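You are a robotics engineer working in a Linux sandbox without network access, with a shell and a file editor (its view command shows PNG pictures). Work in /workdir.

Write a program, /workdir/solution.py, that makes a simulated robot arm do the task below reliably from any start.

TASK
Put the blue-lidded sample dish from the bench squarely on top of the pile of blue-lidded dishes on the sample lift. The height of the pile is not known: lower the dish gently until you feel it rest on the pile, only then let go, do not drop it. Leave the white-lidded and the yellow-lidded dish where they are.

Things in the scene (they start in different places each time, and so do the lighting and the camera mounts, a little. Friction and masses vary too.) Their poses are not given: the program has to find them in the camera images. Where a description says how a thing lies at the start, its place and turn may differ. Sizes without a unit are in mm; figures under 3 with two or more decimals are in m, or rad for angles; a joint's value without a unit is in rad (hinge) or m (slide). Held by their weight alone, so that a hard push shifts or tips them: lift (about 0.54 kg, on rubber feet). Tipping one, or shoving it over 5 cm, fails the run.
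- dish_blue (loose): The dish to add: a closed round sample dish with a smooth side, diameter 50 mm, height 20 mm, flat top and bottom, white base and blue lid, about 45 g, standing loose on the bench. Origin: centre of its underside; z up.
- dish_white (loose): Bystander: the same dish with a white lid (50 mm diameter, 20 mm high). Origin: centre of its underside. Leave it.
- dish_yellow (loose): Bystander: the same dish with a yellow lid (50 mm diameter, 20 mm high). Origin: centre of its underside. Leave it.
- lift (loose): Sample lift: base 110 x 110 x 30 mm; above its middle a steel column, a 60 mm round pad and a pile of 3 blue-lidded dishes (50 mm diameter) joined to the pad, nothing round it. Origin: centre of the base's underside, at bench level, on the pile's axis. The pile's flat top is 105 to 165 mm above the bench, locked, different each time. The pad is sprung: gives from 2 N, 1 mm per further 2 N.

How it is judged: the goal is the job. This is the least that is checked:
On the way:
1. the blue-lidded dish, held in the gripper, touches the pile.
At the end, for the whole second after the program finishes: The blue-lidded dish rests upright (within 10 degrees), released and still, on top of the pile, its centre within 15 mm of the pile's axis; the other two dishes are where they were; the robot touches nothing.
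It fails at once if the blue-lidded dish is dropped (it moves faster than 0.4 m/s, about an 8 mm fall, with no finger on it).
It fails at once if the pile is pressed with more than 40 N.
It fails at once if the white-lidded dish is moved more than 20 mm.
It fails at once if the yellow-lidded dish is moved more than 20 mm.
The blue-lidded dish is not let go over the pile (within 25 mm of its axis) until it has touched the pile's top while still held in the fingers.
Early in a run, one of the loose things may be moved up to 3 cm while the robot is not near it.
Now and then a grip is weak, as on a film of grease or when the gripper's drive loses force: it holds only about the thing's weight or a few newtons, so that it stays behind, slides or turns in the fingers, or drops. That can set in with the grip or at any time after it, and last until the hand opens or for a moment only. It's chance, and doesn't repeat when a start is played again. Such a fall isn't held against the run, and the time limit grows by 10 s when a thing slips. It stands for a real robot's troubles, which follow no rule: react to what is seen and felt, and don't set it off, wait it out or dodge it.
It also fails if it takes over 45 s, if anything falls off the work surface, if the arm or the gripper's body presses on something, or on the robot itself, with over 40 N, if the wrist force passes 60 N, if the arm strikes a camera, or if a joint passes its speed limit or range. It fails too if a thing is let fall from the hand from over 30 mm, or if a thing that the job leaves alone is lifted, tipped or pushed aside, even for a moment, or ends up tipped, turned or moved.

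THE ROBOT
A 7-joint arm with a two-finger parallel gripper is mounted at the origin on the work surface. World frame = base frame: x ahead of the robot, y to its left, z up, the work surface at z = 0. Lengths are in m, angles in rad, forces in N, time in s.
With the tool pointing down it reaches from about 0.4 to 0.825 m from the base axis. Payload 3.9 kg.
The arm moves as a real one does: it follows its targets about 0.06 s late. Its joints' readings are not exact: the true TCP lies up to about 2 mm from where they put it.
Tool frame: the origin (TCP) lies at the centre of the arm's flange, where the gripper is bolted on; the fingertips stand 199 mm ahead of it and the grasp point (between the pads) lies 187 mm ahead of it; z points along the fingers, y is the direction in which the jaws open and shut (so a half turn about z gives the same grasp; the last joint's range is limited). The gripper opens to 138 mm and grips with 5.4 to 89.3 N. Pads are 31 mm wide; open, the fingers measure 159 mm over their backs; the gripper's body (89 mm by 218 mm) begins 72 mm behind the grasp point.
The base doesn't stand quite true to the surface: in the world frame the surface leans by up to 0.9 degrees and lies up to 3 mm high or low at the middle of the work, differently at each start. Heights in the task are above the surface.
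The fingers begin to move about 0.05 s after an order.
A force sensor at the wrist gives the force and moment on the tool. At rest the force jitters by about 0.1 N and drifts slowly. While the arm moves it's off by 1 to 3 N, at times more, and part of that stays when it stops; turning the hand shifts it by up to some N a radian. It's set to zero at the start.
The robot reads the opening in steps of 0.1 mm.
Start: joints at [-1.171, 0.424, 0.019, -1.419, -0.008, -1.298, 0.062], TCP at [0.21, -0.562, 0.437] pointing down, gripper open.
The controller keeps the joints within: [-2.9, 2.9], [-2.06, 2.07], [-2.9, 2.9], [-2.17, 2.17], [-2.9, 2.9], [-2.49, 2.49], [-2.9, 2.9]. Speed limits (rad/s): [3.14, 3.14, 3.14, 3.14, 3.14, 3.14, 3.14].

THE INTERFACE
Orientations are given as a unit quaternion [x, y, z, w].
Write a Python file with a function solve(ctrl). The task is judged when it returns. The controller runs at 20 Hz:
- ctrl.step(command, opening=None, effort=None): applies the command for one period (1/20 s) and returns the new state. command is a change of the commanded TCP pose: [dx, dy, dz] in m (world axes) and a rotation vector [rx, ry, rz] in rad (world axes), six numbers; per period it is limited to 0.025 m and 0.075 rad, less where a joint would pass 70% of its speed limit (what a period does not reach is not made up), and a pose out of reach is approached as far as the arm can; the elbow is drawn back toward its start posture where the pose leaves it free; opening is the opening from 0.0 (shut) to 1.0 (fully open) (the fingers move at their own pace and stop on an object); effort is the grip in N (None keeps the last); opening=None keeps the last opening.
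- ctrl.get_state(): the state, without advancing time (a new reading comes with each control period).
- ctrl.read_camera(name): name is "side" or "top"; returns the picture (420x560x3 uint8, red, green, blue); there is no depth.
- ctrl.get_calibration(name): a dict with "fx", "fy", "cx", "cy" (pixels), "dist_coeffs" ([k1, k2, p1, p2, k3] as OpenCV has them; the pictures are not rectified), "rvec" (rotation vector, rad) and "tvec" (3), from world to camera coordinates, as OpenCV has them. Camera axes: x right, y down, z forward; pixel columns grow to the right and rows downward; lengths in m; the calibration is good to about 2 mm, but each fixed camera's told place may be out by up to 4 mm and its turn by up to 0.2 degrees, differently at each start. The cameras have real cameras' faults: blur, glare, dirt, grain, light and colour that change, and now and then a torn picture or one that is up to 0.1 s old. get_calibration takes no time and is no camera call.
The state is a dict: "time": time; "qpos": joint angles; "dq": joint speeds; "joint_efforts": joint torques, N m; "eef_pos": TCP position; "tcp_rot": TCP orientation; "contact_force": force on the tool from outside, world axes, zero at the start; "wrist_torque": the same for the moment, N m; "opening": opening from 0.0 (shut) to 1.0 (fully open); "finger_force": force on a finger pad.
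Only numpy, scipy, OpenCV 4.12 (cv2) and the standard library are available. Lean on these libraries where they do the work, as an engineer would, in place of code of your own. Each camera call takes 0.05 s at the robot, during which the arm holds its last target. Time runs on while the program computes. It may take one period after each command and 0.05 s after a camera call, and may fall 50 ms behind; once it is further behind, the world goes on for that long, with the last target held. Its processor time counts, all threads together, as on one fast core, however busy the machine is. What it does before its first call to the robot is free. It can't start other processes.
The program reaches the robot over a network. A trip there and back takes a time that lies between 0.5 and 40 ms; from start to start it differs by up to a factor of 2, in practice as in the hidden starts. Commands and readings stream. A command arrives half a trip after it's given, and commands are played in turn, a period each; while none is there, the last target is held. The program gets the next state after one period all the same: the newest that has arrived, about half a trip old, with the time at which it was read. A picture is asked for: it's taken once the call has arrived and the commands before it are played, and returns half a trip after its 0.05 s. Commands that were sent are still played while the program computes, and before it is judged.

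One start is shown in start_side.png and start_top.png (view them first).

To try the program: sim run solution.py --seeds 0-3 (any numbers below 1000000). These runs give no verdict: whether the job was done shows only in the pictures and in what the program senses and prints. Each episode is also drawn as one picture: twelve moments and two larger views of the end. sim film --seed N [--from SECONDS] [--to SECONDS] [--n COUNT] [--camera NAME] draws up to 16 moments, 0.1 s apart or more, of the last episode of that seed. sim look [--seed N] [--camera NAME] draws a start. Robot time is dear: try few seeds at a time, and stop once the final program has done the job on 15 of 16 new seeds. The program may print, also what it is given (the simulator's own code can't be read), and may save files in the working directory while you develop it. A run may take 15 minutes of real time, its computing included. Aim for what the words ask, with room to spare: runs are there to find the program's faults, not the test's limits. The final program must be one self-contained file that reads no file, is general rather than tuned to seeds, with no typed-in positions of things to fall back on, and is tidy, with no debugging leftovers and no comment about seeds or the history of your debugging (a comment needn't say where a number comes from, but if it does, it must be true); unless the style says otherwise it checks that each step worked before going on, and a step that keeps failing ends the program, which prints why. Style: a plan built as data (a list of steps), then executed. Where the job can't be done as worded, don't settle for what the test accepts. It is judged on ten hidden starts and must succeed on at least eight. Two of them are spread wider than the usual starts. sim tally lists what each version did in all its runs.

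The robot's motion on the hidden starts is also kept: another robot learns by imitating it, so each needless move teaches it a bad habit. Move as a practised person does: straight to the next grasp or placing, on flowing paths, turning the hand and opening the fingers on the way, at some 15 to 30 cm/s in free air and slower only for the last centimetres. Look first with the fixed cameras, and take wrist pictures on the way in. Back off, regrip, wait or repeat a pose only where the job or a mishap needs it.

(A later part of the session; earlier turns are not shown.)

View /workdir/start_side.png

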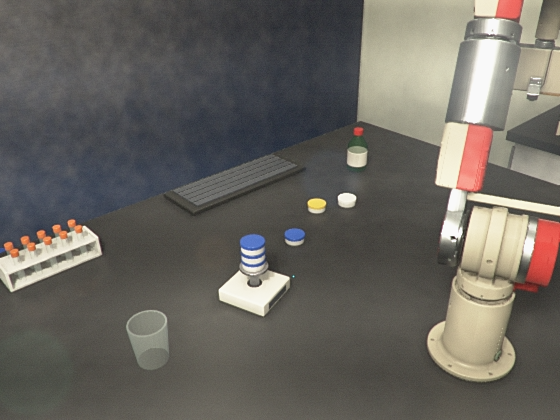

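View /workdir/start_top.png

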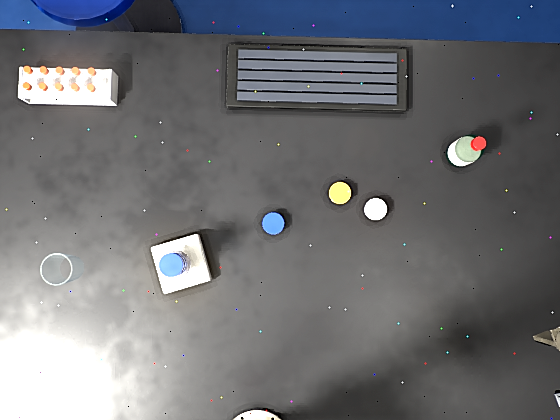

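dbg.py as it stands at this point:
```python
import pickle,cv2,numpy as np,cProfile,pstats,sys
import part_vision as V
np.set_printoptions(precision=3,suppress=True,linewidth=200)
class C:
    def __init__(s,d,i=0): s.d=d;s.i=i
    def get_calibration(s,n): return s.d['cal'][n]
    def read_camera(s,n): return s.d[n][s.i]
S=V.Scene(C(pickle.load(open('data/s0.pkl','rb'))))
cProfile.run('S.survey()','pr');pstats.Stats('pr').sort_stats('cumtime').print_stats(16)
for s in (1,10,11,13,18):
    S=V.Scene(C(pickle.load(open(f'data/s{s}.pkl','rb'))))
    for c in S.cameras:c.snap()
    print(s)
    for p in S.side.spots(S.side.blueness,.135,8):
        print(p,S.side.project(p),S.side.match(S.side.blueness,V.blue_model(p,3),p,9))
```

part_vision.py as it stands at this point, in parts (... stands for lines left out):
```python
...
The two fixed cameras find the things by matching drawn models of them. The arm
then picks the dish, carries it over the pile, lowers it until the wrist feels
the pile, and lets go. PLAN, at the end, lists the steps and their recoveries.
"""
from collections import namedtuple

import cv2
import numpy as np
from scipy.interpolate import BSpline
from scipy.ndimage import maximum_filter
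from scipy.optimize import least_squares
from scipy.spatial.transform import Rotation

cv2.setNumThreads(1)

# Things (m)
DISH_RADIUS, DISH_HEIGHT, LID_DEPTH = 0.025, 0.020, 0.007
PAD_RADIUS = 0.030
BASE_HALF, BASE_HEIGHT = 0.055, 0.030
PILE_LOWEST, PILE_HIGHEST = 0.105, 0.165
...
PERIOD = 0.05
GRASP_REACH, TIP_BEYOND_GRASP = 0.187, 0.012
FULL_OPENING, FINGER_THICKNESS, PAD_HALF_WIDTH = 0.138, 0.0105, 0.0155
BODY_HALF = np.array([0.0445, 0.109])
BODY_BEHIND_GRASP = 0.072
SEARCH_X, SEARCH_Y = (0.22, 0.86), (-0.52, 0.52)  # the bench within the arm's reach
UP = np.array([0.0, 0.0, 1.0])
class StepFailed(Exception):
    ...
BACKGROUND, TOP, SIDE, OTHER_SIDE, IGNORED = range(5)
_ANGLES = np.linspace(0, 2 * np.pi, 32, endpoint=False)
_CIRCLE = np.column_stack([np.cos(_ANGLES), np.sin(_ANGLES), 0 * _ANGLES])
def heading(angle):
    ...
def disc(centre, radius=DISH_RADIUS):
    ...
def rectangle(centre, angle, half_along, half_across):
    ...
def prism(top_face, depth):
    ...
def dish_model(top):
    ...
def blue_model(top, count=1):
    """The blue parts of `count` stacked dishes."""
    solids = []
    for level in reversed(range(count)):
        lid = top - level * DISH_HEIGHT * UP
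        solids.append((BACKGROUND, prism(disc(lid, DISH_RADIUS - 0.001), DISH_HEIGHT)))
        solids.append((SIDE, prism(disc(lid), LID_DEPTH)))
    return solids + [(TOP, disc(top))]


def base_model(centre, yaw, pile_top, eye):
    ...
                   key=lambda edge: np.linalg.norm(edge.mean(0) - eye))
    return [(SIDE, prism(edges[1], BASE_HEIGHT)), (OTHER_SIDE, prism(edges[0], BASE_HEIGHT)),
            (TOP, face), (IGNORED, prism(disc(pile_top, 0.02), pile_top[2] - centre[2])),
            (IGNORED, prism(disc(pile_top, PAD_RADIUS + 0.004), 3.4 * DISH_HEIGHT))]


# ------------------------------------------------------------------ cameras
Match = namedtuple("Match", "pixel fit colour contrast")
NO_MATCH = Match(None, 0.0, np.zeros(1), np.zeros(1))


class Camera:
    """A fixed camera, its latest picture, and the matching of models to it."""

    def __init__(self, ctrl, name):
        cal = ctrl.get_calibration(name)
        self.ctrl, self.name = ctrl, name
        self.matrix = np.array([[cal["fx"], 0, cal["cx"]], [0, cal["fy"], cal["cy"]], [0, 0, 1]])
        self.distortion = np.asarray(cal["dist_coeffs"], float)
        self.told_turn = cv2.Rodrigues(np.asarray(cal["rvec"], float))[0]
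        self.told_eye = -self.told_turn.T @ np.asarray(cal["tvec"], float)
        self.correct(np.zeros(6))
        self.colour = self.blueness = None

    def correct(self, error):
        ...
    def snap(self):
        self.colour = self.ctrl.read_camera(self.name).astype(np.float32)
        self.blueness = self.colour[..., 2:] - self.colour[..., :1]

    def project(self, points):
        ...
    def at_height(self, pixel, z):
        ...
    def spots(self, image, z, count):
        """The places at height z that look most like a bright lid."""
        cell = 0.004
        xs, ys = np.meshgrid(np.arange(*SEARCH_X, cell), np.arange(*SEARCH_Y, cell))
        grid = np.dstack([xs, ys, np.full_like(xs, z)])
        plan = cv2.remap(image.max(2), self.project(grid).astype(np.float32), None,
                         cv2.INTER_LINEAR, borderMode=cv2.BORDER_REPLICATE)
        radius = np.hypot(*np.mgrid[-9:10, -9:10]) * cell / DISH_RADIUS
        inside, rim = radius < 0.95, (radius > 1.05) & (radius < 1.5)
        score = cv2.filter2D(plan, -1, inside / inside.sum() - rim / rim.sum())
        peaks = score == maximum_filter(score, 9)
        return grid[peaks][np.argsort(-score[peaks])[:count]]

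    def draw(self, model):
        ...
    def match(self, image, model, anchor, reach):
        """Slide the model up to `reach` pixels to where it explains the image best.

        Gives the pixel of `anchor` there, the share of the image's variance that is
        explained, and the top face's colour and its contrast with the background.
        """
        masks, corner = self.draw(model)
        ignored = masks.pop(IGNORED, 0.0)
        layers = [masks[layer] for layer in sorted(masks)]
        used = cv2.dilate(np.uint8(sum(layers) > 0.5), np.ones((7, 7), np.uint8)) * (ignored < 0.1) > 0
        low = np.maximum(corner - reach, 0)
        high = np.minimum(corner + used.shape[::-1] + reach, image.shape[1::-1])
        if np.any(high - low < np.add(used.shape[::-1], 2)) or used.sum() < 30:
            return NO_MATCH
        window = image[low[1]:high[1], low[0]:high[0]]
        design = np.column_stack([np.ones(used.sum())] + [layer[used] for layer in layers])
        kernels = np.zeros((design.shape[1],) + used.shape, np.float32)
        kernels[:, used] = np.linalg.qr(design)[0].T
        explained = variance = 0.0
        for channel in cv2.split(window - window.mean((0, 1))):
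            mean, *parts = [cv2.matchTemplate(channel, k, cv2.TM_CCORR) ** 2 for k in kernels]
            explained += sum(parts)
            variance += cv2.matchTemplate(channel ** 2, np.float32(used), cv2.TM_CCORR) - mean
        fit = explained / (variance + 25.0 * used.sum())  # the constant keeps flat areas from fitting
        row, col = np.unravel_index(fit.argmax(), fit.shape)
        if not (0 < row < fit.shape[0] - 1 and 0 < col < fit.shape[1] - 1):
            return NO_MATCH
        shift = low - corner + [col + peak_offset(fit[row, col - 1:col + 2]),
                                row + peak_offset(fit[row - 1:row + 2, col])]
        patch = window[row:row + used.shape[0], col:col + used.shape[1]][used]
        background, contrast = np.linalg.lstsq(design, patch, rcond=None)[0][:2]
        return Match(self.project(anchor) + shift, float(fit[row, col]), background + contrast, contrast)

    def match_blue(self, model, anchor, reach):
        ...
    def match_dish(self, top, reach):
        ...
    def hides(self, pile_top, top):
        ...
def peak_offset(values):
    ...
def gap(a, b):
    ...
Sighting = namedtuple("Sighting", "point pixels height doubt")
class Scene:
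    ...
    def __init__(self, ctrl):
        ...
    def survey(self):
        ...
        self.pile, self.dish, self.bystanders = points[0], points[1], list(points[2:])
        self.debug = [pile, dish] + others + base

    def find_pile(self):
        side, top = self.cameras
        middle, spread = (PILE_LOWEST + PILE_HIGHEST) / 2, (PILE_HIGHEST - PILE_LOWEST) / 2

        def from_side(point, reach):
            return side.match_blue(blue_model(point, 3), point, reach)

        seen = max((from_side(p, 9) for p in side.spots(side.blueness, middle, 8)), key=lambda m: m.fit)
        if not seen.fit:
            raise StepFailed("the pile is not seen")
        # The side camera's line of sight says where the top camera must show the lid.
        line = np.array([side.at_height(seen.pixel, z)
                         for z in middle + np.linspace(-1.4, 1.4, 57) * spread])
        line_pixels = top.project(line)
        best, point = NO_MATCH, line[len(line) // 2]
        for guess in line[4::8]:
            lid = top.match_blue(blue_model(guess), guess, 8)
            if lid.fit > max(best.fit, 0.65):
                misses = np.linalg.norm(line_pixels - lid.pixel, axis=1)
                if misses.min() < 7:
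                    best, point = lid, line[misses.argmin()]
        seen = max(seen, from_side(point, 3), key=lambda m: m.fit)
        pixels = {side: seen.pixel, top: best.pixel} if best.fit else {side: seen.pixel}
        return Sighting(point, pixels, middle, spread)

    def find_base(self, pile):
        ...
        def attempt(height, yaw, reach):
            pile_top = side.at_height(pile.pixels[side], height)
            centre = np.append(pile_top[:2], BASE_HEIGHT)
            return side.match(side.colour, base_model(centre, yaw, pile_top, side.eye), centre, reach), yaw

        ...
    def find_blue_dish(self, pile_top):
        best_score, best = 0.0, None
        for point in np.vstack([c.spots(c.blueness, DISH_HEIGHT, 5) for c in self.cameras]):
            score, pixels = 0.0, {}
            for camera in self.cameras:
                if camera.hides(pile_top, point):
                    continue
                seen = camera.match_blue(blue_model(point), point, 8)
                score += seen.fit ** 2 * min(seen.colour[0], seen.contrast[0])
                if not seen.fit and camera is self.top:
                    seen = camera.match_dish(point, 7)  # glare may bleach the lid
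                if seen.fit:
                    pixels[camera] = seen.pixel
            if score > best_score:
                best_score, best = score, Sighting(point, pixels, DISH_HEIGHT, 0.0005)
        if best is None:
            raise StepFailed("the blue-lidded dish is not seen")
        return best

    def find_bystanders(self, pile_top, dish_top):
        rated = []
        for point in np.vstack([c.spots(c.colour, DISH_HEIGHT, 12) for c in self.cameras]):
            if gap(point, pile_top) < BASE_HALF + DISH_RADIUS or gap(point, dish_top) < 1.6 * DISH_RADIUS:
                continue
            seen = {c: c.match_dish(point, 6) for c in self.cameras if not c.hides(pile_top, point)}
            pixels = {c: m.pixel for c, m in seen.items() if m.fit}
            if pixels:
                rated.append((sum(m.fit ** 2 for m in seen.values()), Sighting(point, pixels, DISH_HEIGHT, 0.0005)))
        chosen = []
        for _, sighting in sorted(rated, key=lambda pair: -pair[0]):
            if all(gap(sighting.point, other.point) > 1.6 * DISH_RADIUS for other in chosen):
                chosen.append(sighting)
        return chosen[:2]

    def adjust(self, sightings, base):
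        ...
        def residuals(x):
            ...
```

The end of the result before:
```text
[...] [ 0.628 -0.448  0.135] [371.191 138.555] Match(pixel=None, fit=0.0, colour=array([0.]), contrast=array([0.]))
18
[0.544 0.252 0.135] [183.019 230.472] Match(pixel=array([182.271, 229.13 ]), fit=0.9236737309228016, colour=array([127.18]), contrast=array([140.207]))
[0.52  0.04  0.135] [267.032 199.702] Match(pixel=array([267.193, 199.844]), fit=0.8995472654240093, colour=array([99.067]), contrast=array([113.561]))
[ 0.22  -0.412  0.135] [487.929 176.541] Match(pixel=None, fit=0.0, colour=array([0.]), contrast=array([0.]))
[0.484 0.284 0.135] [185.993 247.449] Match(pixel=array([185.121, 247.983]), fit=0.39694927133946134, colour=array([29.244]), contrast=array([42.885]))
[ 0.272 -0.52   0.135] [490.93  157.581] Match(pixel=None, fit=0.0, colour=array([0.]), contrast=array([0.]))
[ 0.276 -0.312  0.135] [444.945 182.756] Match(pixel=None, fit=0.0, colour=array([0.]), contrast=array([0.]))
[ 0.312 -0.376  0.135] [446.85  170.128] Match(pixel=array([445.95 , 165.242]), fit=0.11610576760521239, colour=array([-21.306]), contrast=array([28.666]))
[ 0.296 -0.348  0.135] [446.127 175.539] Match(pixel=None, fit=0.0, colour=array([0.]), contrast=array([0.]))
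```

```bash
cd /workdir; python3 - <<'E'
s=open('part_vision.py').read()
def rep(a,b):
    global s
    assert a in s,a
    s=s.replace(a,b)
a=s.index("        xs, ys = np.meshgrid");b=s.index("        radius = np.hypot")
s=s[:a]+'''        origin = np.array([SEARCH_X[0], SEARCH_Y[0]])
        width, length = int(np.ptp(SEARCH_X) / cell), int(np.ptp(SEARCH_Y) / cell)

        def world(cells):
            return np.column_stack([origin + cell * cells, np.full(len(cells), z)])

        corners = np.float32([[0, 0], [width, 0], [width, length], [0, length]])
        warp = cv2.getPerspectiveTransform(np.float32(self.project(world(corners))), corners)
        plan = cv2.warpPerspective(image, warp, (width, length), borderMode=cv2.BORDER_REPLICATE)
'''+s[b:]
rep('''        peaks = score == maximum_filter(score, 9)
        return grid[peaks][np.argsort(-score[peaks])[:count]]''','''        peaks = score == cv2.dilate(score, np.ones((9, 9), np.uint8))
        return world(np.argwhere(peaks)[np.argsort(-score[peaks])[:count], ::-1])''')
rep("from scipy.ndimage import maximum_filter\n","")
rep("import numpy as np\n","import numpy as np\nfrom numpy.lib.stride_tricks import sliding_window_view\n")
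a=s.index("        window = image[low");b=s.index("        row, col = np.unravel")
s=s[:a]+'''        window = image[low[1]:high[1], low[0]:high[0]]
        level = window.mean()
        patches = sliding_window_view(window - level, used.shape)[..., used]
        design = np.column_stack([np.ones(used.sum(), np.float32)] + [layer[used] for layer in layers])
        energy = (patches @ np.linalg.qr(design)[0]) ** 2
        variance = np.einsum("ijk,ijk->ij", patches, patches) - energy[..., 0]
        fit = energy[..., 1:].sum(2) / (variance + 9.0 * used.sum())  # flat areas must not fit
'''+s[b:]
a=s.index("        patch = window[row");b=s.index("    def hides")
s=s[:a]+'''        background, *contrast = np.linalg.lstsq(design, patches[row, col], rcond=None)[0]
        return Match(self.project(anchor) + shift, float(fit[row, col]),
                     level + background + contrast[0], contrast)

    def match_blue(self, model, anchor, reach):
        found = self.match(self.blueness, model, anchor, reach)
        return found if found.fit > 0.5 and found.value > 12 and found.contrast[0] > 20 else NO_MATCH

    def match_pile(self, top, reach):
        """The pile from the side, told from a single dish by its lower blue bands."""
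        found = self.match_blue(blue_model(top, 3), top, reach)
        return found if found.fit and found.contrast[-1] > max(10, 0.15 * found.contrast[0]) else NO_MATCH

    def match_dish(self, top, reach):
        """A dish of any colour."""
        found = self.match(self.brightness, dish_model(top), top, reach)
        return found if found.fit > 0.5 and found.contrast[0] > 10 else NO_MATCH

'''+s[b:]
rep('''Match = namedtuple("Match", "pixel fit colour contrast")
NO_MATCH = Match(None, 0.0, np.zeros(1), np.zeros(1))''','''Match = namedtuple("Match", "pixel fit value contrast")
NO_MATCH = Match(None, 0.0, 0.0, [0.0])''')
rep("and the top face's colour and its contrast with the background.","the top face's value, and each layer's contrast with the background.")
rep("self.colour = self.blueness = None","self.brightness = self.blueness = None")
rep('''        self.colour = self.ctrl.read_camera(self.name).astype(np.float32)
        self.blueness = self.colour[..., 2:] - self.colour[..., :1]''','''        red, green, blue = cv2.split(self.ctrl.read_camera(self.name))
        self.brightness = cv2.max(cv2.max(red, green), blue).astype(np.float32)
        self.blueness = cv2.subtract(blue, red, dtype=cv2.CV_32F)''')
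rep("solids.append((SIDE, prism(disc(lid), LID_DEPTH)))","solids.append((OTHER_SIDE if level else SIDE, prism(disc(lid), LID_DEPTH)))")
rep('''
        def from_side(point, reach):
            return side.match_blue(blue_model(point, 3), point, reach)

''','')
rep("from_side(p, 9) for p in side.spots(side.blueness, middle, 8)","side.match_pile(p, 7) for p in side.spots(side.blueness, middle, 6)")
rep("from_side(point, 3)","side.match_pile(point, 3)")
rep("side.match(side.colour,","side.match(side.brightness,")
rep("seen.colour[0]","seen.value")
rep("c.spots(c.colour,","c.spots(c.brightness,")
rep("c.spots(c.blueness, DISH_HEIGHT, 5)","c.spots(c.blueness, DISH_HEIGHT, 4)")
rep("DISH_HEIGHT, 12)","DISH_HEIGHT, 9)")
open('part_vision.py','w').write(s)
E
export OMP_NUM_THREADS=1 OPENBLAS_NUM_THREADS=1; python3 dbg.py | head -26; python3 off.py
```

View /workdir/v.png

```text
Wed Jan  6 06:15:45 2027    pr

         42280 function calls (42213 primitive calls) in 0.496 seconds

   Ordered by: cumulative time
   List reduced from 306 to 16 due to restriction <16>

   ncalls  tottime  percall  cumtime  percall filename:lineno(function)
        1    0.000    0.000    0.496    0.496 {built-in method builtins.exec}
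        1    0.000    0.000    0.496    0.496 <string>:1(<module>)
        1    0.001    0.001    0.496    0.496 /workdir/part_vision.py:245(survey)
       60    0.044    0.001    0.148    0.002 /workdir/part_vision.py:167(match)
        1    0.000    0.000    0.145    0.145 /workdir/part_vision.py:337(adjust)
      226    0.022    0.000    0.116    0.001 /workdir/part_vision.py:346(residuals)


s0 0.41 [592.4 211.7 139.9] [ 574.  -114.    18.9] ['st', 'st', 'st', 'st'] rep [-0.  0. -0.] [-0. -0. -0.] base [-6.   3.1  3.2] chi 4.5 0.9
s1 0.31 [534.5 265.6 119.5] [ 511.  -330.3   19.9] ['st', 'st', 'st', 'st'] rep [ 0.1 -0.  -0. ] [-0. -0.  0.] base [-3.5  1.2  2.2] chi 1.9 0.5
s2 0.35 [502.7 218.3 148. ] [ 571.1 -188.3   18.6] ['st', 'st', 'st', 'st'] rep [-0.1  0.1  0.1] [0.  0.  0.1] base [-3.8  3.4  3.4] chi 3.1 0.8
s3 0.35 [473.1 227.1 143.2] [475.9  74.8  19.3] ['st', 'st', 'st', 'st'] rep [-0. -0. -0.] [ 0. -0. -0.] base [-0.6  0.9  1. ] chi 1.5 0.4
s10 0.40 [596.9 158.2 116.3] [ 633.2 -135.9   18.3] ['st', 'st', 'st', 'st'] rep [ 0.  0. -0.] [ 0.1 -0.1  0. ] base [-5.2  3.9  4.2] chi 4.0 0.8
s11 0.35 [570.9 112.5 153.3] [574.2 -87.6  20.1] ['st', 's', 's', 's'] rep [-0.2  3.4  1.3] [ 2.   1.4 -0.1] base [0.6 3.  1.6] chi 2.0 0.6
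s12 0.33 [593.4 244.8 157.8] [ 406.7 -177.3   20.3] ['st', 'st', 'st', 'st'] rep [ 0.1 -0.  -0. ] [-0.  0. -0.] base [-5.3  2.1  2.4] chi 3.3 0.8
s13 0.53 [602.1 364.6 157.2] [ 529.5 -152.3   18.9] ['s', 'st', 'st', 'st', 's'] rep [ 0. -0. -0.] [-0.1  0.1  0. ] base [0. 0. 0.] chi 2.8 0.7
s14 0.27 [491.5  71.4 161.4] [ 410.8 -228.1   20.3] ['st', 'st', 'st', 't'] rep [ 0.9 -0.1  0.1] [ 0.3 -0.4  0.1] base [0.8 0.7 0.7] chi 4.9 0.9
s15 0.33 [577.1 185.  139.7] [585.  -69.7  18.7] ['st', 'st', 'st', 'st'] rep [ 0. -0.  0.] [-0. -0. -0.] base [ 2.1 -0.4 -0.5] chi 3.3 0.7
s16 0.27 [545.  187.7 117.4] [ 461.9 -321.1   23.2] ['st', 'st', 'st', 'st'] rep [-0.3  0.3 -0.1] [-0.6  1.9  0.3] base [-3.3  2.   2.4] chi 6.0 0.9
s17 0.29 [663.  117.1 145. ] [458.   93.1  22. ] ['st', 'st', 'st', 'st'] rep [ 0.3  0.  -0.3] [-0.   0.1  0.2] base [ 1.7 -0.5 -0.1] chi 4.8 1.1
s18 0.41 [535.4 257.2 144.9] [ 691.1 -100.3   19.8] ['s', 'st', 'st', 's', 's'] rep [-0.1 -0.  -0. ] [-0.1  0.1  0. ] base [0. 0. 0.] chi 1.0 0.5
s19 0.30 [633.6 229.9 137.9] [ 573.7 -262.1   20.1] ['st', 'st', 'st', 'st'] rep [-0. -0.  0.] [0. 0. 0.] base [ 2.6 -0.7 -1.2] chi 1.8 0.6
s20 0.29 [498.6 144.4 107.8] [ 471.1 -104.8   21. ] ['st', 'st', 'st', 'st'] rep [ 0.3 -0.1 -0.1] [0.3 0.  0. ] base [-3.3  2.   2.4] chi 3.7 0.9
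s21 0.30 [572.7 217.  116.4] [ 585.7 -144.    19.2] ['st', 'st', 'st', 'st'] rep [ 0.  -0.1  0.2] [ 0.1 -0.2 -0. ] base [-7.   3.8  4.4] chi 4.8 0.8
s22 0.31 [516.4 156.9 126.8] [444.6 -65.3  19.4] ['st', 'st', 'st', 'st'] rep [-1.1  0.1  0. ] [-0.1  0.4 -0.1] base [-3.1  2.7  2.9] chi 1.9 0.5
s23 0.27 [624.5 302.1 143.2] [554.   82.4  19.1] ['st', 'st', 'st', 'st'] rep [ 0.  -0.  -0.1] [ 0. -0.  0.] base [-3.3  0.7  1.3] chi 3.8 0.9
s24 0.39 [508.6 187.2 130.4] [ 587.6 -304.7   20.3] ['st', 'st', 'st', 'st'] rep [ 0.1 -0.  -0.1] [ 0.1 -0.2 -0.1] base [-0.4  0.4  0.6] chi 4.6 1.0
s25 0.29 [414.9 184.4 152.2] [ 475.8 -123.6   20.3] ['st', 'st', 'st', 'st'] rep [0.1 0.  0.1] [-0.2  0.1  0.1] base [ 1.4 -0.2 -0.2] chi 3.5 0.7
s26 0.30 [532.3 163.6 124.9] [700.2 -99.4  19.8] ['st', 'st', 'st', 'st'] rep [-0.  0.  0.] [-0. -0.  0.] base [-4.3  2.5  2.8] chi 2.5 0.6
s27 0.34 [560.4 170.9 126.2] [ 479.1 -315.1   16.4] ['st', 'st', 'st', 'st'] rep [-0.2 -0.  -0.4] [ 0.2 -0.2 -0.1] base [0.2 0.7 0.7] chi 4.4 1.1
s28 0.32 [527.1 369.3 145.3] [472.7  30.2  20.4] ['st', 't', 'st', 'st'] rep [-0.  0.  0.] [-0.  0. -0.] base [ 3.7 -1.5 -2.3] chi 0.5 0.3
s29 0.39 [501.2 138.  106.8] [657.8 101.5  17.6] ['st', 'st', 'st', 'st'] rep [-0.   0.   0.1] [ 0. -0.  0.] base [-3.7  3.1  3.1] chi 5.5 1.1
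Exception ignored on flushing sys.stdout:
BrokenPipeError: [Errno 32] Broken pipe
```

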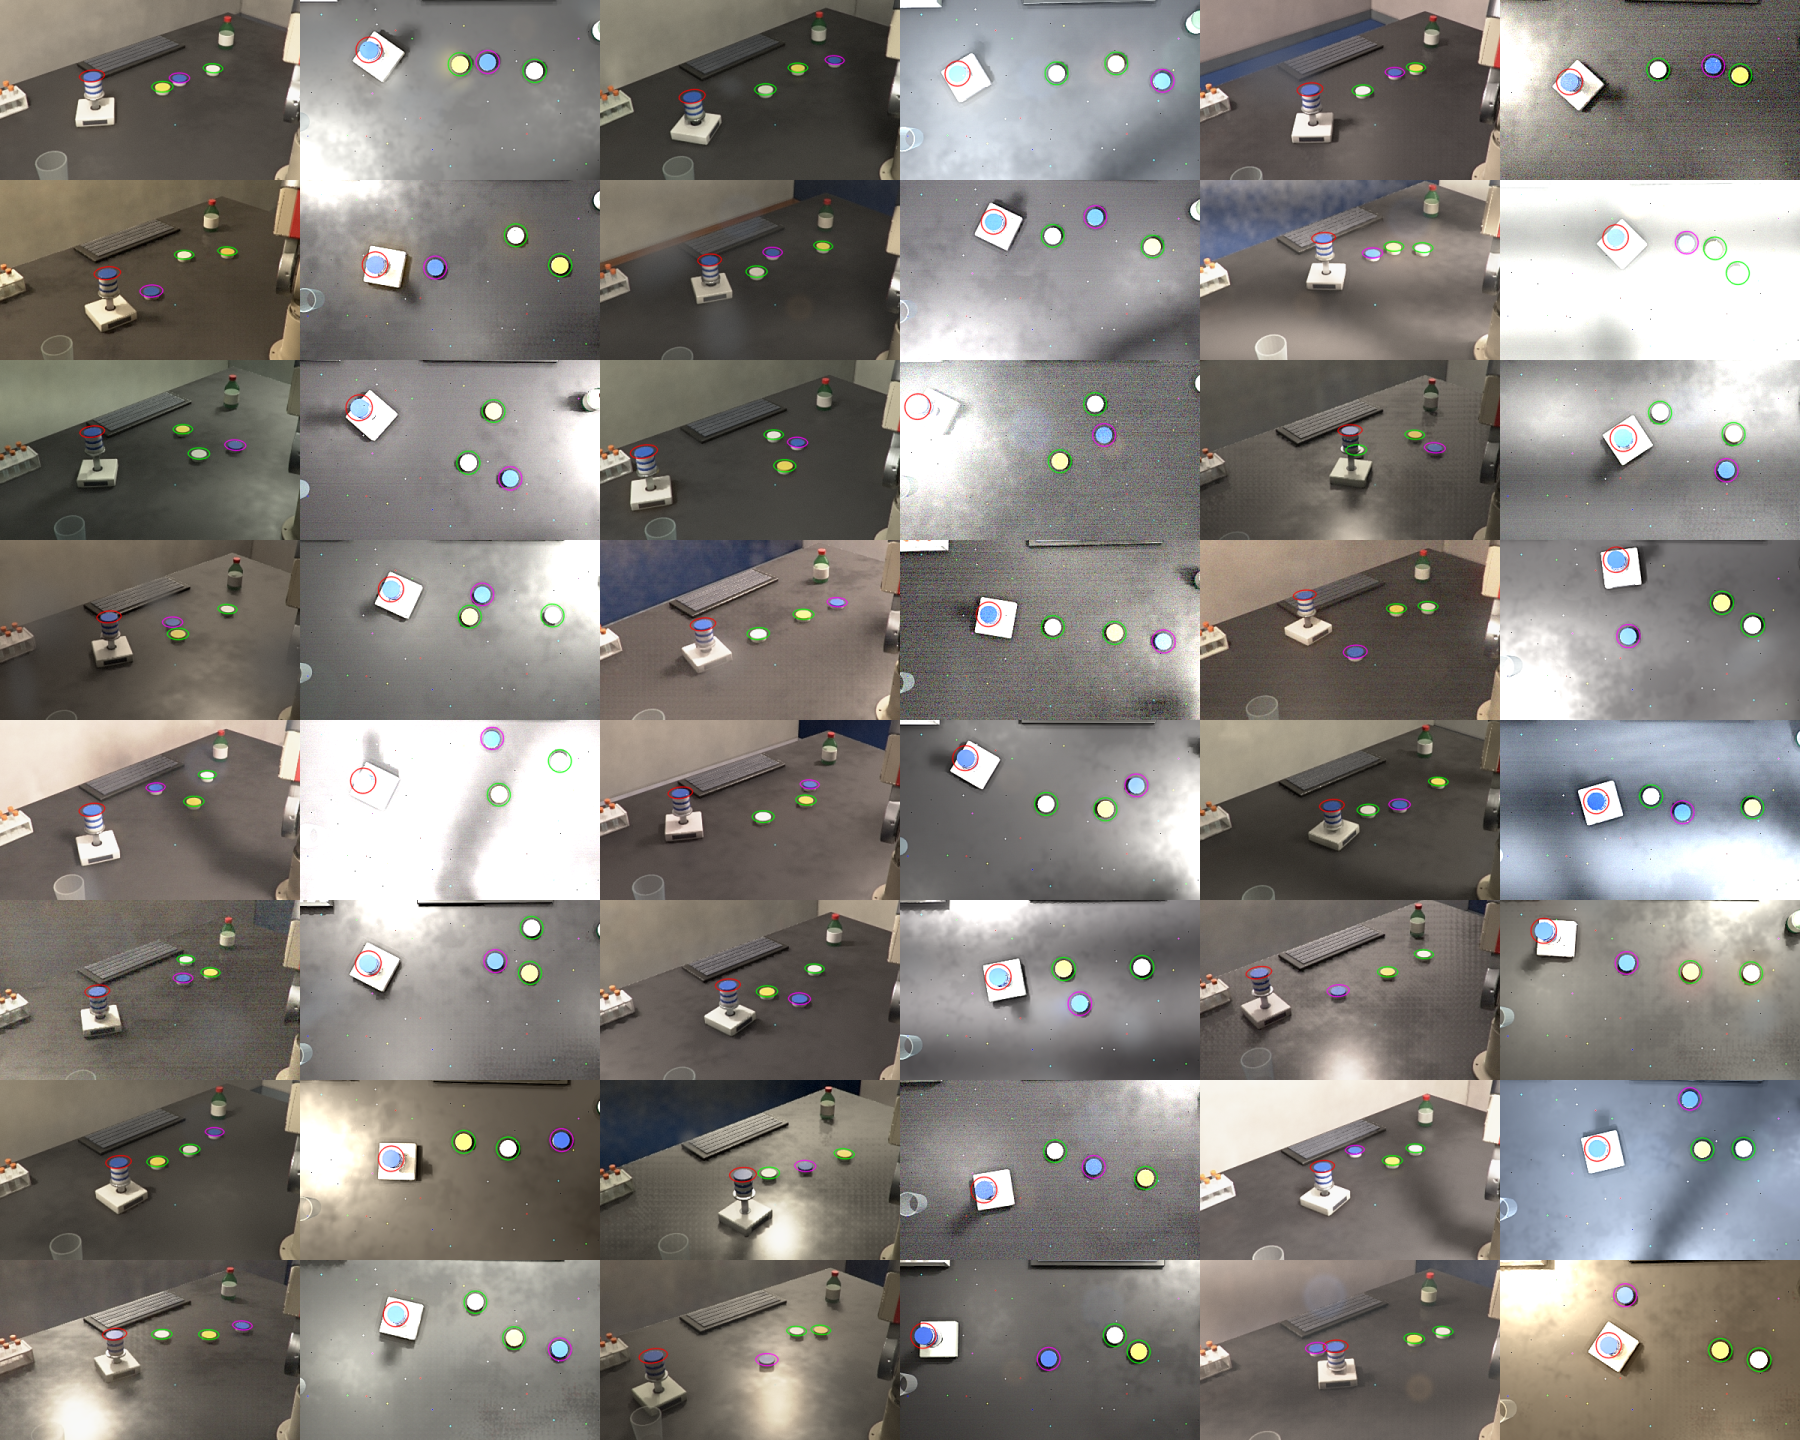

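```bash
cd /workdir; cat > probe2.py <<'E'
import numpy as np,pickle
from scipy.spatial.transform import Rotation as R
def solve(ctrl):
    s=ctrl.get_state(); log=[];ims=[]
    p=np.array([0.21,-0.562,0.437]); r=R.from_quat(s['tcp_rot'])
    def st(d,rv=np.zeros(3),**k):
        nonlocal p
        p=p+d; s=ctrl.step(np.r_[d,rv],**k); log.append((p.copy(),s))
    def mv(q,T,rv=np.zeros(3),**k):
        n=int(T*20);u=np.linspace(0,1,n+1);u=u*u*(3-2*u);D=np.array(q)-p
        for du in np.diff(u): st(D*du,rv*du,**k)
    def hold(n,**k):
        for i in range(n): st(np.zeros(3),**k)
    hold(8)
    mv([.55,-.15,.30],2.6,np.array([0,0,.6]),opening=.6);hold(10)
    ims+= [ctrl.read_camera('side'),ctrl.read_camera('top')]
    mv([.55,-.15,.26],.6);hold(6);hold(16,opening=0,effort=25);hold(10,opening=.6)
    mv([.55,.0,.42],1.3);mv([.55,.2,.42],1.3);hold(10)
    for i in range(30): st(np.array([0,0,-.0006]))
    hold(8)
    ims+= [ctrl.read_camera('side'),ctrl.read_camera('top')]
    pickle.dump((log,ims),open('data/m.pkl','wb'))
E
sim run probe2.py --seeds 2; python3 -c "
import pickle,numpy as np,cv2
from scipy.spatial.transform import Rotation as R
np.set_printoptions(precision=1,suppress=True,linewidth=200)
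log,ims=pickle.load(open('data/m.pkl','rb'))
for i,(p,s) in enumerate(log):
  if i%2==0: print('%.2f'%s['time'],p*1e3,(s['eef_pos']-p)*1e3,R.from_quat(s['tcp_rot']).as_matrix()[:2,2]*1e3,s['contact_force'],'%.1f %.1f'%(s['opening']*138,s['finger_force']))
cv2.imwrite('v.png',cv2.resize(np.vstack([np.hstack(ims[:2]),np.hstack(ims[2:])]),None,fx=1.6,fy=1.6)[...,::-1])
"
```

View /workdir/v.png

```text
seed 2: ran (12.32 s)
  peaks (forces smoothed over 0.04 s; joint_speed as a share of its limit): {'wrist_N': 2.93, 'joint_speed': 0.16}
seed 2 drawn, picture: /workdir/pics/film_29_2.png
1 run
0.03 [ 210. -562.  437.] [ 6.2  1.8 -8.5] [ 1.  15.3] [-1.  -0.6  1.1] 138.0 0.0
0.13 [ 210. -562.  437.] [ 5.8  1.7 -9.2] [ 0.9 16.7] [-0.3  0.2 -1.6] 138.0 0.0
0.23 [ 210. -562.  437.] [ 6.3  1.8 -9.9] [ 0.8 17.5] [-0.  -0.1 -3.5] 138.0 0.0
0.33 [ 210. -562.  437.] [ 6.7  1.9 -8.9] [ 1.2 16.2] [-0.1 -0.1 -0.4] 138.0 0.0
0.43 [ 210.4 -561.5  436.8] [ 6.   1.4 -8.8] [ 1.1 15.9] [-0.6 -0.2 -0.6] 138.0 0.0
0.53 [ 213.3 -558.   435.7] [ 3.4 -2.  -8.4] [ 0.6 17.3] [-0.6  0.  -2.5] 128.8 0.0
0.63 [ 218.8 -551.3  433.4] [-2.  -7.3 -4.8] [ 1.4 11.3] [-0.2 -0.6 -1.2] 104.0 0.0
0.73 [ 226.8 -541.6  430.2] [-10.1 -11.3  -1.6] [-1.   6.8] [-1.3 -1.9 -1.3] 85.9 0.0
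0.83 [ 237.  -529.2  426.1] [-14.1 -13.3   1.5] [-2.8  3. ] [-0.9 -1.1 -0.7] 83.2 0.0
0.93 [ 249.2 -514.5  421.2] [-13.  -13.9   3.4] [-0.8  1.4] [-1.4 -1.2 -1.1] 82.8 0.0
1.03 [ 263.1 -497.6  415.6] [-10.6 -13.8   4.3] [1.2 1.2] [-0.1 -0.3 -0.8] 82.8 0.0
1.13 [ 278.6 -478.9  409.4] [ -9.7 -14.1   5.1] [1.3 0.9] [-0.1 -1.1 -0.3] 82.8 0.0
1.23 [ 295.3 -458.7  402.6] [-10.1 -14.7   5.7] [1.4 0.8] [-0.8 -1.  -0.9] 82.8 0.0
1.33 [ 313.  -437.2  395.5] [-11.1 -15.6   6.2] [1.3 0.6] [-0.2 -1.2 -2.5] 82.8 0.0
1.43 [ 331.6 -414.7  388. ] [-11.9 -16.2   6.5] [1.4 0.6] [ 0.  -0.6 -2.4] 82.8 0.0
1.53 [ 350.7 -391.5  380.3] [-12.5 -16.6   6.8] [1.4 0.5] [ 0.1  0.3 -2.7] 82.8 0.0
1.63 [ 370.2 -367.9  372.4] [-12.9 -16.6   7. ] [1.4 0.5] [ 0.1 -0.4 -1.9] 82.8 0.0
1.73 [ 389.8 -344.1  364.6] [-13.  -16.4   7.1] [1.7 0.6] [-0.1 -0.6 -2. ] 82.8 0.0
1.83 [ 409.3 -320.5  356.7] [-13.5 -15.8   8.7] [ 3.8 -1.4] [ 0.7 -0.1 -1.9] 82.8 0.0
1.93 [ 428.4 -297.3  349. ] [-13.8 -14.9  10.9] [ 6.7 -3.7] [-1.7 -0.1 -0.9] 82.8 0.0
2.03 [ 447.  -274.8  341.5] [-13.7 -14.1  11.1] [ 7.4 -3.7] [-0.4  0.6 -1.3] 82.8 0.0
2.13 [ 464.7 -253.3  334.4] [-13.2 -13.1  11. ] [ 7.8 -3.5] [-0.1  0.6 -1.6] 82.8 0.0
2.23 [ 481.4 -233.1  327.6] [-12.8 -11.7  10.2] [ 7.7 -3. ] [-0.   0.6 -1.4] 82.8 0.0
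2.33 [ 496.9 -214.4  321.4] [-13.7  -9.5   7.9] [ 2.5 -0.7] [ 0.6  0.6 -1.7] 82.8 0.0
2.43 [ 510.8 -197.5  315.8] [-14.4  -7.3   6.1] [-5.   1.8] [-1.   0.5 -1.3] 82.8 0.0
2.53 [ 523.  -182.8  310.9] [-13.2  -5.5   5.6] [-4.9  1.4] [-0.1  0.3 -1. ] 82.8 0.0
2.63 [ 533.2 -170.4  306.8] [-10.9  -3.6   5. ] [-1.   0.6] [-0.  -0.1 -1. ] 82.8 0.0
2.73 [ 541.2 -160.7  303.6] [-8.2 -2.8  4.1] [-0.2  0.2] [ 0.8  0.8 -2.3] 82.8 0.0
2.83 [ 546.7 -154.   301.3] [-5.1 -1.5  2.8] [0.3 0.7] [-0.4  0.7 -2. ] 82.8 0.0
2.93 [ 549.6 -150.5  300.2] [-1.9  1.2  1.4] [0.6 2. ] [ 0.3  1.2 -1.7] 82.8 0.0
3.03 [ 550. -150.  300.] [0.3 2.3 0.4] [0.1 0.3] [ 0.4  0.4 -1.4] 82.8 0.0
3.13 [ 550. -150.  300.] [0.1 0.5 0.3] [-0.4 -1.9] [-0.1 -0.4 -1.1] 82.8 0.0
3.23 [ 550. -150.  300.] [-0.  -0.3  0.3] [-0.4 -1.4] [-0.1 -0.3 -1.2] 82.8 0.0
3.33 [ 550. -150.  300.] [-0.  -0.3  0.2] [-0.2 -0.9] [-0.1 -0.1 -1.2] 82.8 0.0
3.43 [ 550. -150.  300.] [ 0.  -0.3  0.2] [-0.2 -0.5] [-0.  -0.  -1.2] 82.8 0.0
3.69 [ 550.  -150.   299.2] [ 0.1 -0.   1. ] [-0.1 -0.2] [ 0.  -0.1 -1.1] 82.8 0.0
3.79 [ 550.  -150.   293.8] [ 0.4 -0.2  5.5] [ 1.3 -0.5] [-0.5  0.  -0.4] 82.8 0.0
3.89 [ 550. -150.  285.] [ 2.  -0.5  9.8] [ 3.8 -0.9] [-0.3  0.3 -0.6] 82.8 0.0
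3.99 [ 550. -150.  275.] [ 3.5 -0.8 11.1] [ 9.9 -1.9] [ 1.2  0.3 -0.5] 82.8 0.0
4.09 [ 550.  -150.   266.3] [ 1.8 -0.3  8.7] [ 3.2 -0.5] [ 0.1 -0.4 -1.8] 82.8 0.0
4.19 [ 550.  -150.   260.8] [ 0.8 -0.2  5. ] [-0.3  0.1] [-0.6  0.3 -1.4] 82.8 0.0
4.29 [ 550. -150.  260.] [ 0.5 -0.1  0.7] [-0.8  0.3] [ 0.   0.3 -2.1] 82.8 0.0
4.39 [ 550. -150.  260.] [ 0.4 -0.1  0.3] [ 0.1 -0.1] [ 0.  -0.1 -1. ] 82.8 0.0
4.49 [ 550. -150.  260.] [0.1 0.  0.3] [ 0.1 -0. ] [-0.2  0.3 -1.2] 82.8 0.0
4.59 [ 550. -150.  260.] [-0.2  0.1  0.3] [ 0.2 -0.1] [-0.1  0.1 -0.8] 82.8 0.0
4.69 [ 550. -150.  260.] [-0.5  0.2 -0.2] [-0.9  0.2] [-0.1 -0.1 -1. ] 73.5 0.0
4.79 [ 550. -150.  260.] [-0.8  0.2 -0.6] [-1.7  0.4] [ 0.1  0.1 -1.2] 48.8 0.0
4.89 [ 550. -150.  260.] [-1.1  0.3 -0.8] [-2.4  0.5] [ 0.1 -0.2 -1.1] 21.9 0.0
4.99 [ 550. -150.  260.] [-1.3  0.3 -1. ] [-3.   0.6] [-0.1 -0.1 -1.4] 3.1 0.0
5.09 [ 550. -150.  260.] [-1.6  0.4 -1.3] [-3.7  0.8] [-0.1 -0.  -1.7] 0.4 0.0
5.19 [ 550. -150.  260.] [-1.1  0.3 -0.7] [-3.   0.6] [ 0.2 -0.1 -1.4] 0.4 0.0
5.29 [ 550. -150.  260.] [-0.4  0.1 -0.3] [-1.   0.2] [-0.1  0.1 -1.3] 0.4 0.0
5.39 [ 550. -150.  260.] [-0.2  0.1 -0.1] [-0.3  0.1] [-0.3  0.1 -1.3] 0.4 0.0
5.49 [ 550. -150.  260.] [0.  0.  0.1] [0.2 0. ] [-0.3  0.1 -1.2] 9.7 0.0
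5.59 [ 550. -150.  260.] [0.1 0.  0.1] [ 0.4 -0. ] [-0.4  0.1 -1.2] 34.4 0.0
5.69 [ 550. -150.  260.] [0.2 0.  0.2] [ 0.6 -0.1] [-0.2  0.1 -1.2] 61.4 0.0
5.79 [ 550. -150.  260.] [0.2 0.  0.2] [ 0.4 -0. ] [-0.2  0.1 -1.2] 79.7 0.0
5.89 [ 550.  -149.4  260.7] [ 0.1 -0.6 -0.5] [ 0.1 -0. ] [-0.3 -0.  -1. ] 82.4 0.0
5.99 [ 550.  -144.5  265.9] [ 0.  -4.9 -5.4] [-1.7  0.2] [-0.2 -0.3 -1.1] 82.8 0.0
6.09 [ 550.  -135.5  275.5] [ -0.5 -11.2 -12.8] [-6.3  1.8] [-0.6 -0.2 -2.8] 82.8 0.0
6.19 [ 550.  -123.2  288.5] [ -1.6 -17.5 -14.8] [-7.1 -1.4] [-1.  -1.7 -1.8] 82.8 0.0
6.29 [ 550.  -108.5  304.2] [ -0.4 -16.2 -15.3] [-3.7 -0. ] [-0.1 -1.5 -1.7] 82.8 0.0
6.39 [550.  -92.2 321.7] [  0.7 -12.1 -15.5] [-1.4  0. ] [-0.6 -0.4 -2.5] 82.8 0.0
6.49 [550. -75. 340.] [  0.9 -10.2 -15.7] [-0.3  0.4] [ 0.5  1.  -1. ] 82.8 0.0
6.59 [550.  -57.8 358.3] [  0.2 -12.6 -15.4] [-0.4 -1. ] [-0.2 -0.8 -1.7] 82.8 0.0
6.69 [550.  -41.5 375.8] [  0.2 -11.8 -14.5] [ 0.1 -1. ] [-0.  -0.1 -2.2] 82.8 0.0
6.79 [550.  -26.8 391.5] [  0.2  -8.4 -12.8] [ 0.6 -0. ] [ 0.7  2.1 -1.2] 82.8 0.0
6.89 [550.  -14.5 404.5] [  0.   -6.7 -10.5] [ 0.8 -0.3] [ 0.1 -0.3  0. ] 82.8 0.0
6.99 [550.   -5.5 414.1] [-0.  -3.7 -7.4] [1.1 0.4] [ 0.1  0.1 -0.8] 82.8 0.0
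7.09 [550.   -0.6 419.3] [-0.  -0.9 -3.7] [1.  0.7] [-0.1  0.6 -0.7] 82.8 0.0
7.19 [550.    0.9 420. ] [ 0.   0.7 -0. ] [1.  0.6] [ 0.   0.5 -0.5] 82.8 0.0
7.29 [550.    7.4 420. ] [ 0.  -4.9  0.1] [-0.2  0.3] [-0.5 -0.5 -1.3] 82.8 0.0
7.39 [550.   19.3 420. ] [ -0.  -14.2   0.3] [-0.1  0.2] [-0.4 -0.2 -1.3] 82.8 0.0
7.49 [550.   35.7 420. ] [ -1.  -23.7   0.7] [-1.6 -3.4] [ 0.  -1.5 -1. ] 82.8 0.0
7.59 [550.   55.3 420. ] [ -1.6 -25.    1.2] [-5.8 -3. ] [-0.1 -1.6 -0.6] 82.8 0.0
7.69 [550.   77.1 420. ] [ -1.2 -20.7   2.4] [-1.4  2. ] [ 0.  -0.9 -1.8] 82.8 0.0
7.79 [550. 100. 420.] [ -1.7 -15.8   4.2] [6.3 3.9] [-0.6  0.1 -0.7] 82.8 0.0
7.89 [550.  122.9 420. ] [ -2.1 -14.9   4.4] [7.2 5.2] [-0.7 -1.4 -1. ] 82.8 0.0
7.99 [550.  144.7 420. ] [ -2.2 -14.9   4.6] [6.7 4.7] [-1.   0.5 -0.8] 82.8 0.0
8.09 [550.  164.3 420. ] [ -2.6 -12.    4.6] [6.3 5.9] [-0.6  1.1  0.1] 82.8 0.0
8.19 [550.  180.7 420. ] [-2.7 -9.3  4.6] [6.4 5.9] [ 0.4 -0.1 -0.8] 82.8 0.0
8.29 [550.  192.6 420. ] [-2.5 -5.7  4.2] [5.9 5.7] [-0.8  1.2 -1.2] 82.8 0.0
8.39 [550.  199.1 420. ] [-1.7 -2.3  2.7] [3.8 3.6] [ 0.3  0.6 -1.7] 82.8 0.0
8.49 [550. 200. 420.] [-1.2  2.1  1.5] [1.9 2.9] [ 0.3  0.4 -1.5] 82.8 0.0
8.59 [550. 200. 420.] [-0.9  2.8  0.8] [0.7 1.8] [-0.1  0.4 -1.8] 82.8 0.0
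8.69 [550. 200. 420.] [-0.2  1.   0.6] [ 0.9 -0.5] [ 0.  -0.4 -1.4] 82.8 0.0
8.79 [550. 200. 420.] [0.2 0.1 0.5] [ 1.2 -2. ] [ 0.1 -0.3 -1.1] 82.8 0.0
8.89 [550. 200. 420.] [ 0.2 -0.1  0.3] [ 0.7 -1.3] [-0.1 -0.  -1.3] 82.8 0.0
8.99 [550.  200.  419.4] [ 0.2 -0.1  0.9] [ 0.4 -0.9] [-0.1 -0.  -1.2] 82.8 0.0
9.09 [550.  200.  418.2] [ 0.1 -0.1  1.6] [-0.6 -1. ] [-0.2 -0.2 -1.3] 82.8 0.0
9.19 [550. 200. 417.] [0.5 0.  2.1] [ 0.3 -0.4] [ 0.2  0.1 -1.4] 82.8 0.0
9.29 [550.  200.  415.8] [0.9 0.3 2.6] [2.1 0.7] [ 0.  -0.1 -1.3] 82.8 0.0
9.39 [550.  200.  414.6] [1.3 0.5 3.1] [3.9 1.5] [-0.1 -0.1 -1.1] 82.8 0.0
9.49 [550.  200.  413.4] [1.7 0.6 3.6] [5.5 2.3] [ 0.3  0.  -0.8] 82.8 0.0
9.59 [550.  200.  412.2] [1.1 0.4 2.8] [3.4 1.5] [-0.3 -0.3 -1.4] 82.8 0.0
9.69 [550. 200. 411.] [0.7 0.3 2.2] [2.1 0.9] [ 0.1 -0.1 -1.2] 82.8 0.0
9.79 [550.  200.  409.8] [0.5 0.2 1.7] [1.2 0.5] [-0.2 -0.1 -1.2] 82.8 0.0
9.89 [550.  200.  408.6] [0.3 0.1 1.5] [0.7 0.3] [-0.2 -0.  -1.4] 82.8 0.0
9.99 [550.  200.  407.4] [0.2 0.1 1.4] [0.5 0.2] [-0.3  0.1 -1.1] 82.8 0.0
10.09 [550.  200.  406.2] [0.2 0.  1.3] [0.3 0.1] [ 0.  -0.1 -1.2] 82.8 0.0
10.19 [550. 200. 405.] [0.2 0.  1.3] [0.2 0. ] [-0.3 -0.2 -1.3] 82.8 0.0
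10.29 [550.  200.  403.8] [0.1 0.  1.2] [0.2 0. ] [-0.  -0.2 -1.5] 82.8 0.0
10.39 [550.  200.  402.6] [0.1 0.  1.2] [0.1 0. ] [-0.2  0.  -1.2] 82.8 0.0
10.49 [550. 200. 402.] [0.1 0.  0.6] [0.1 0. ] [-0.3 -0.1 -1.4] 82.8 0.0
10.59 [550. 200. 402.] [ 0.1 -0.   0.1] [-0.2 -0.1] [-0.2 -0.1 -1.2] 82.8 0.0
10.69 [550. 200. 402.] [ 0.  -0.1  0. ] [-0.3 -0.2] [-0.1  0.1 -1.2] 82.8 0.0
10.79 [550. 200. 402.] [-0.1 -0.1 -0. ] [-0.5 -0.3] [-0.2 -0.1 -1.2] 82.8 0.0
```

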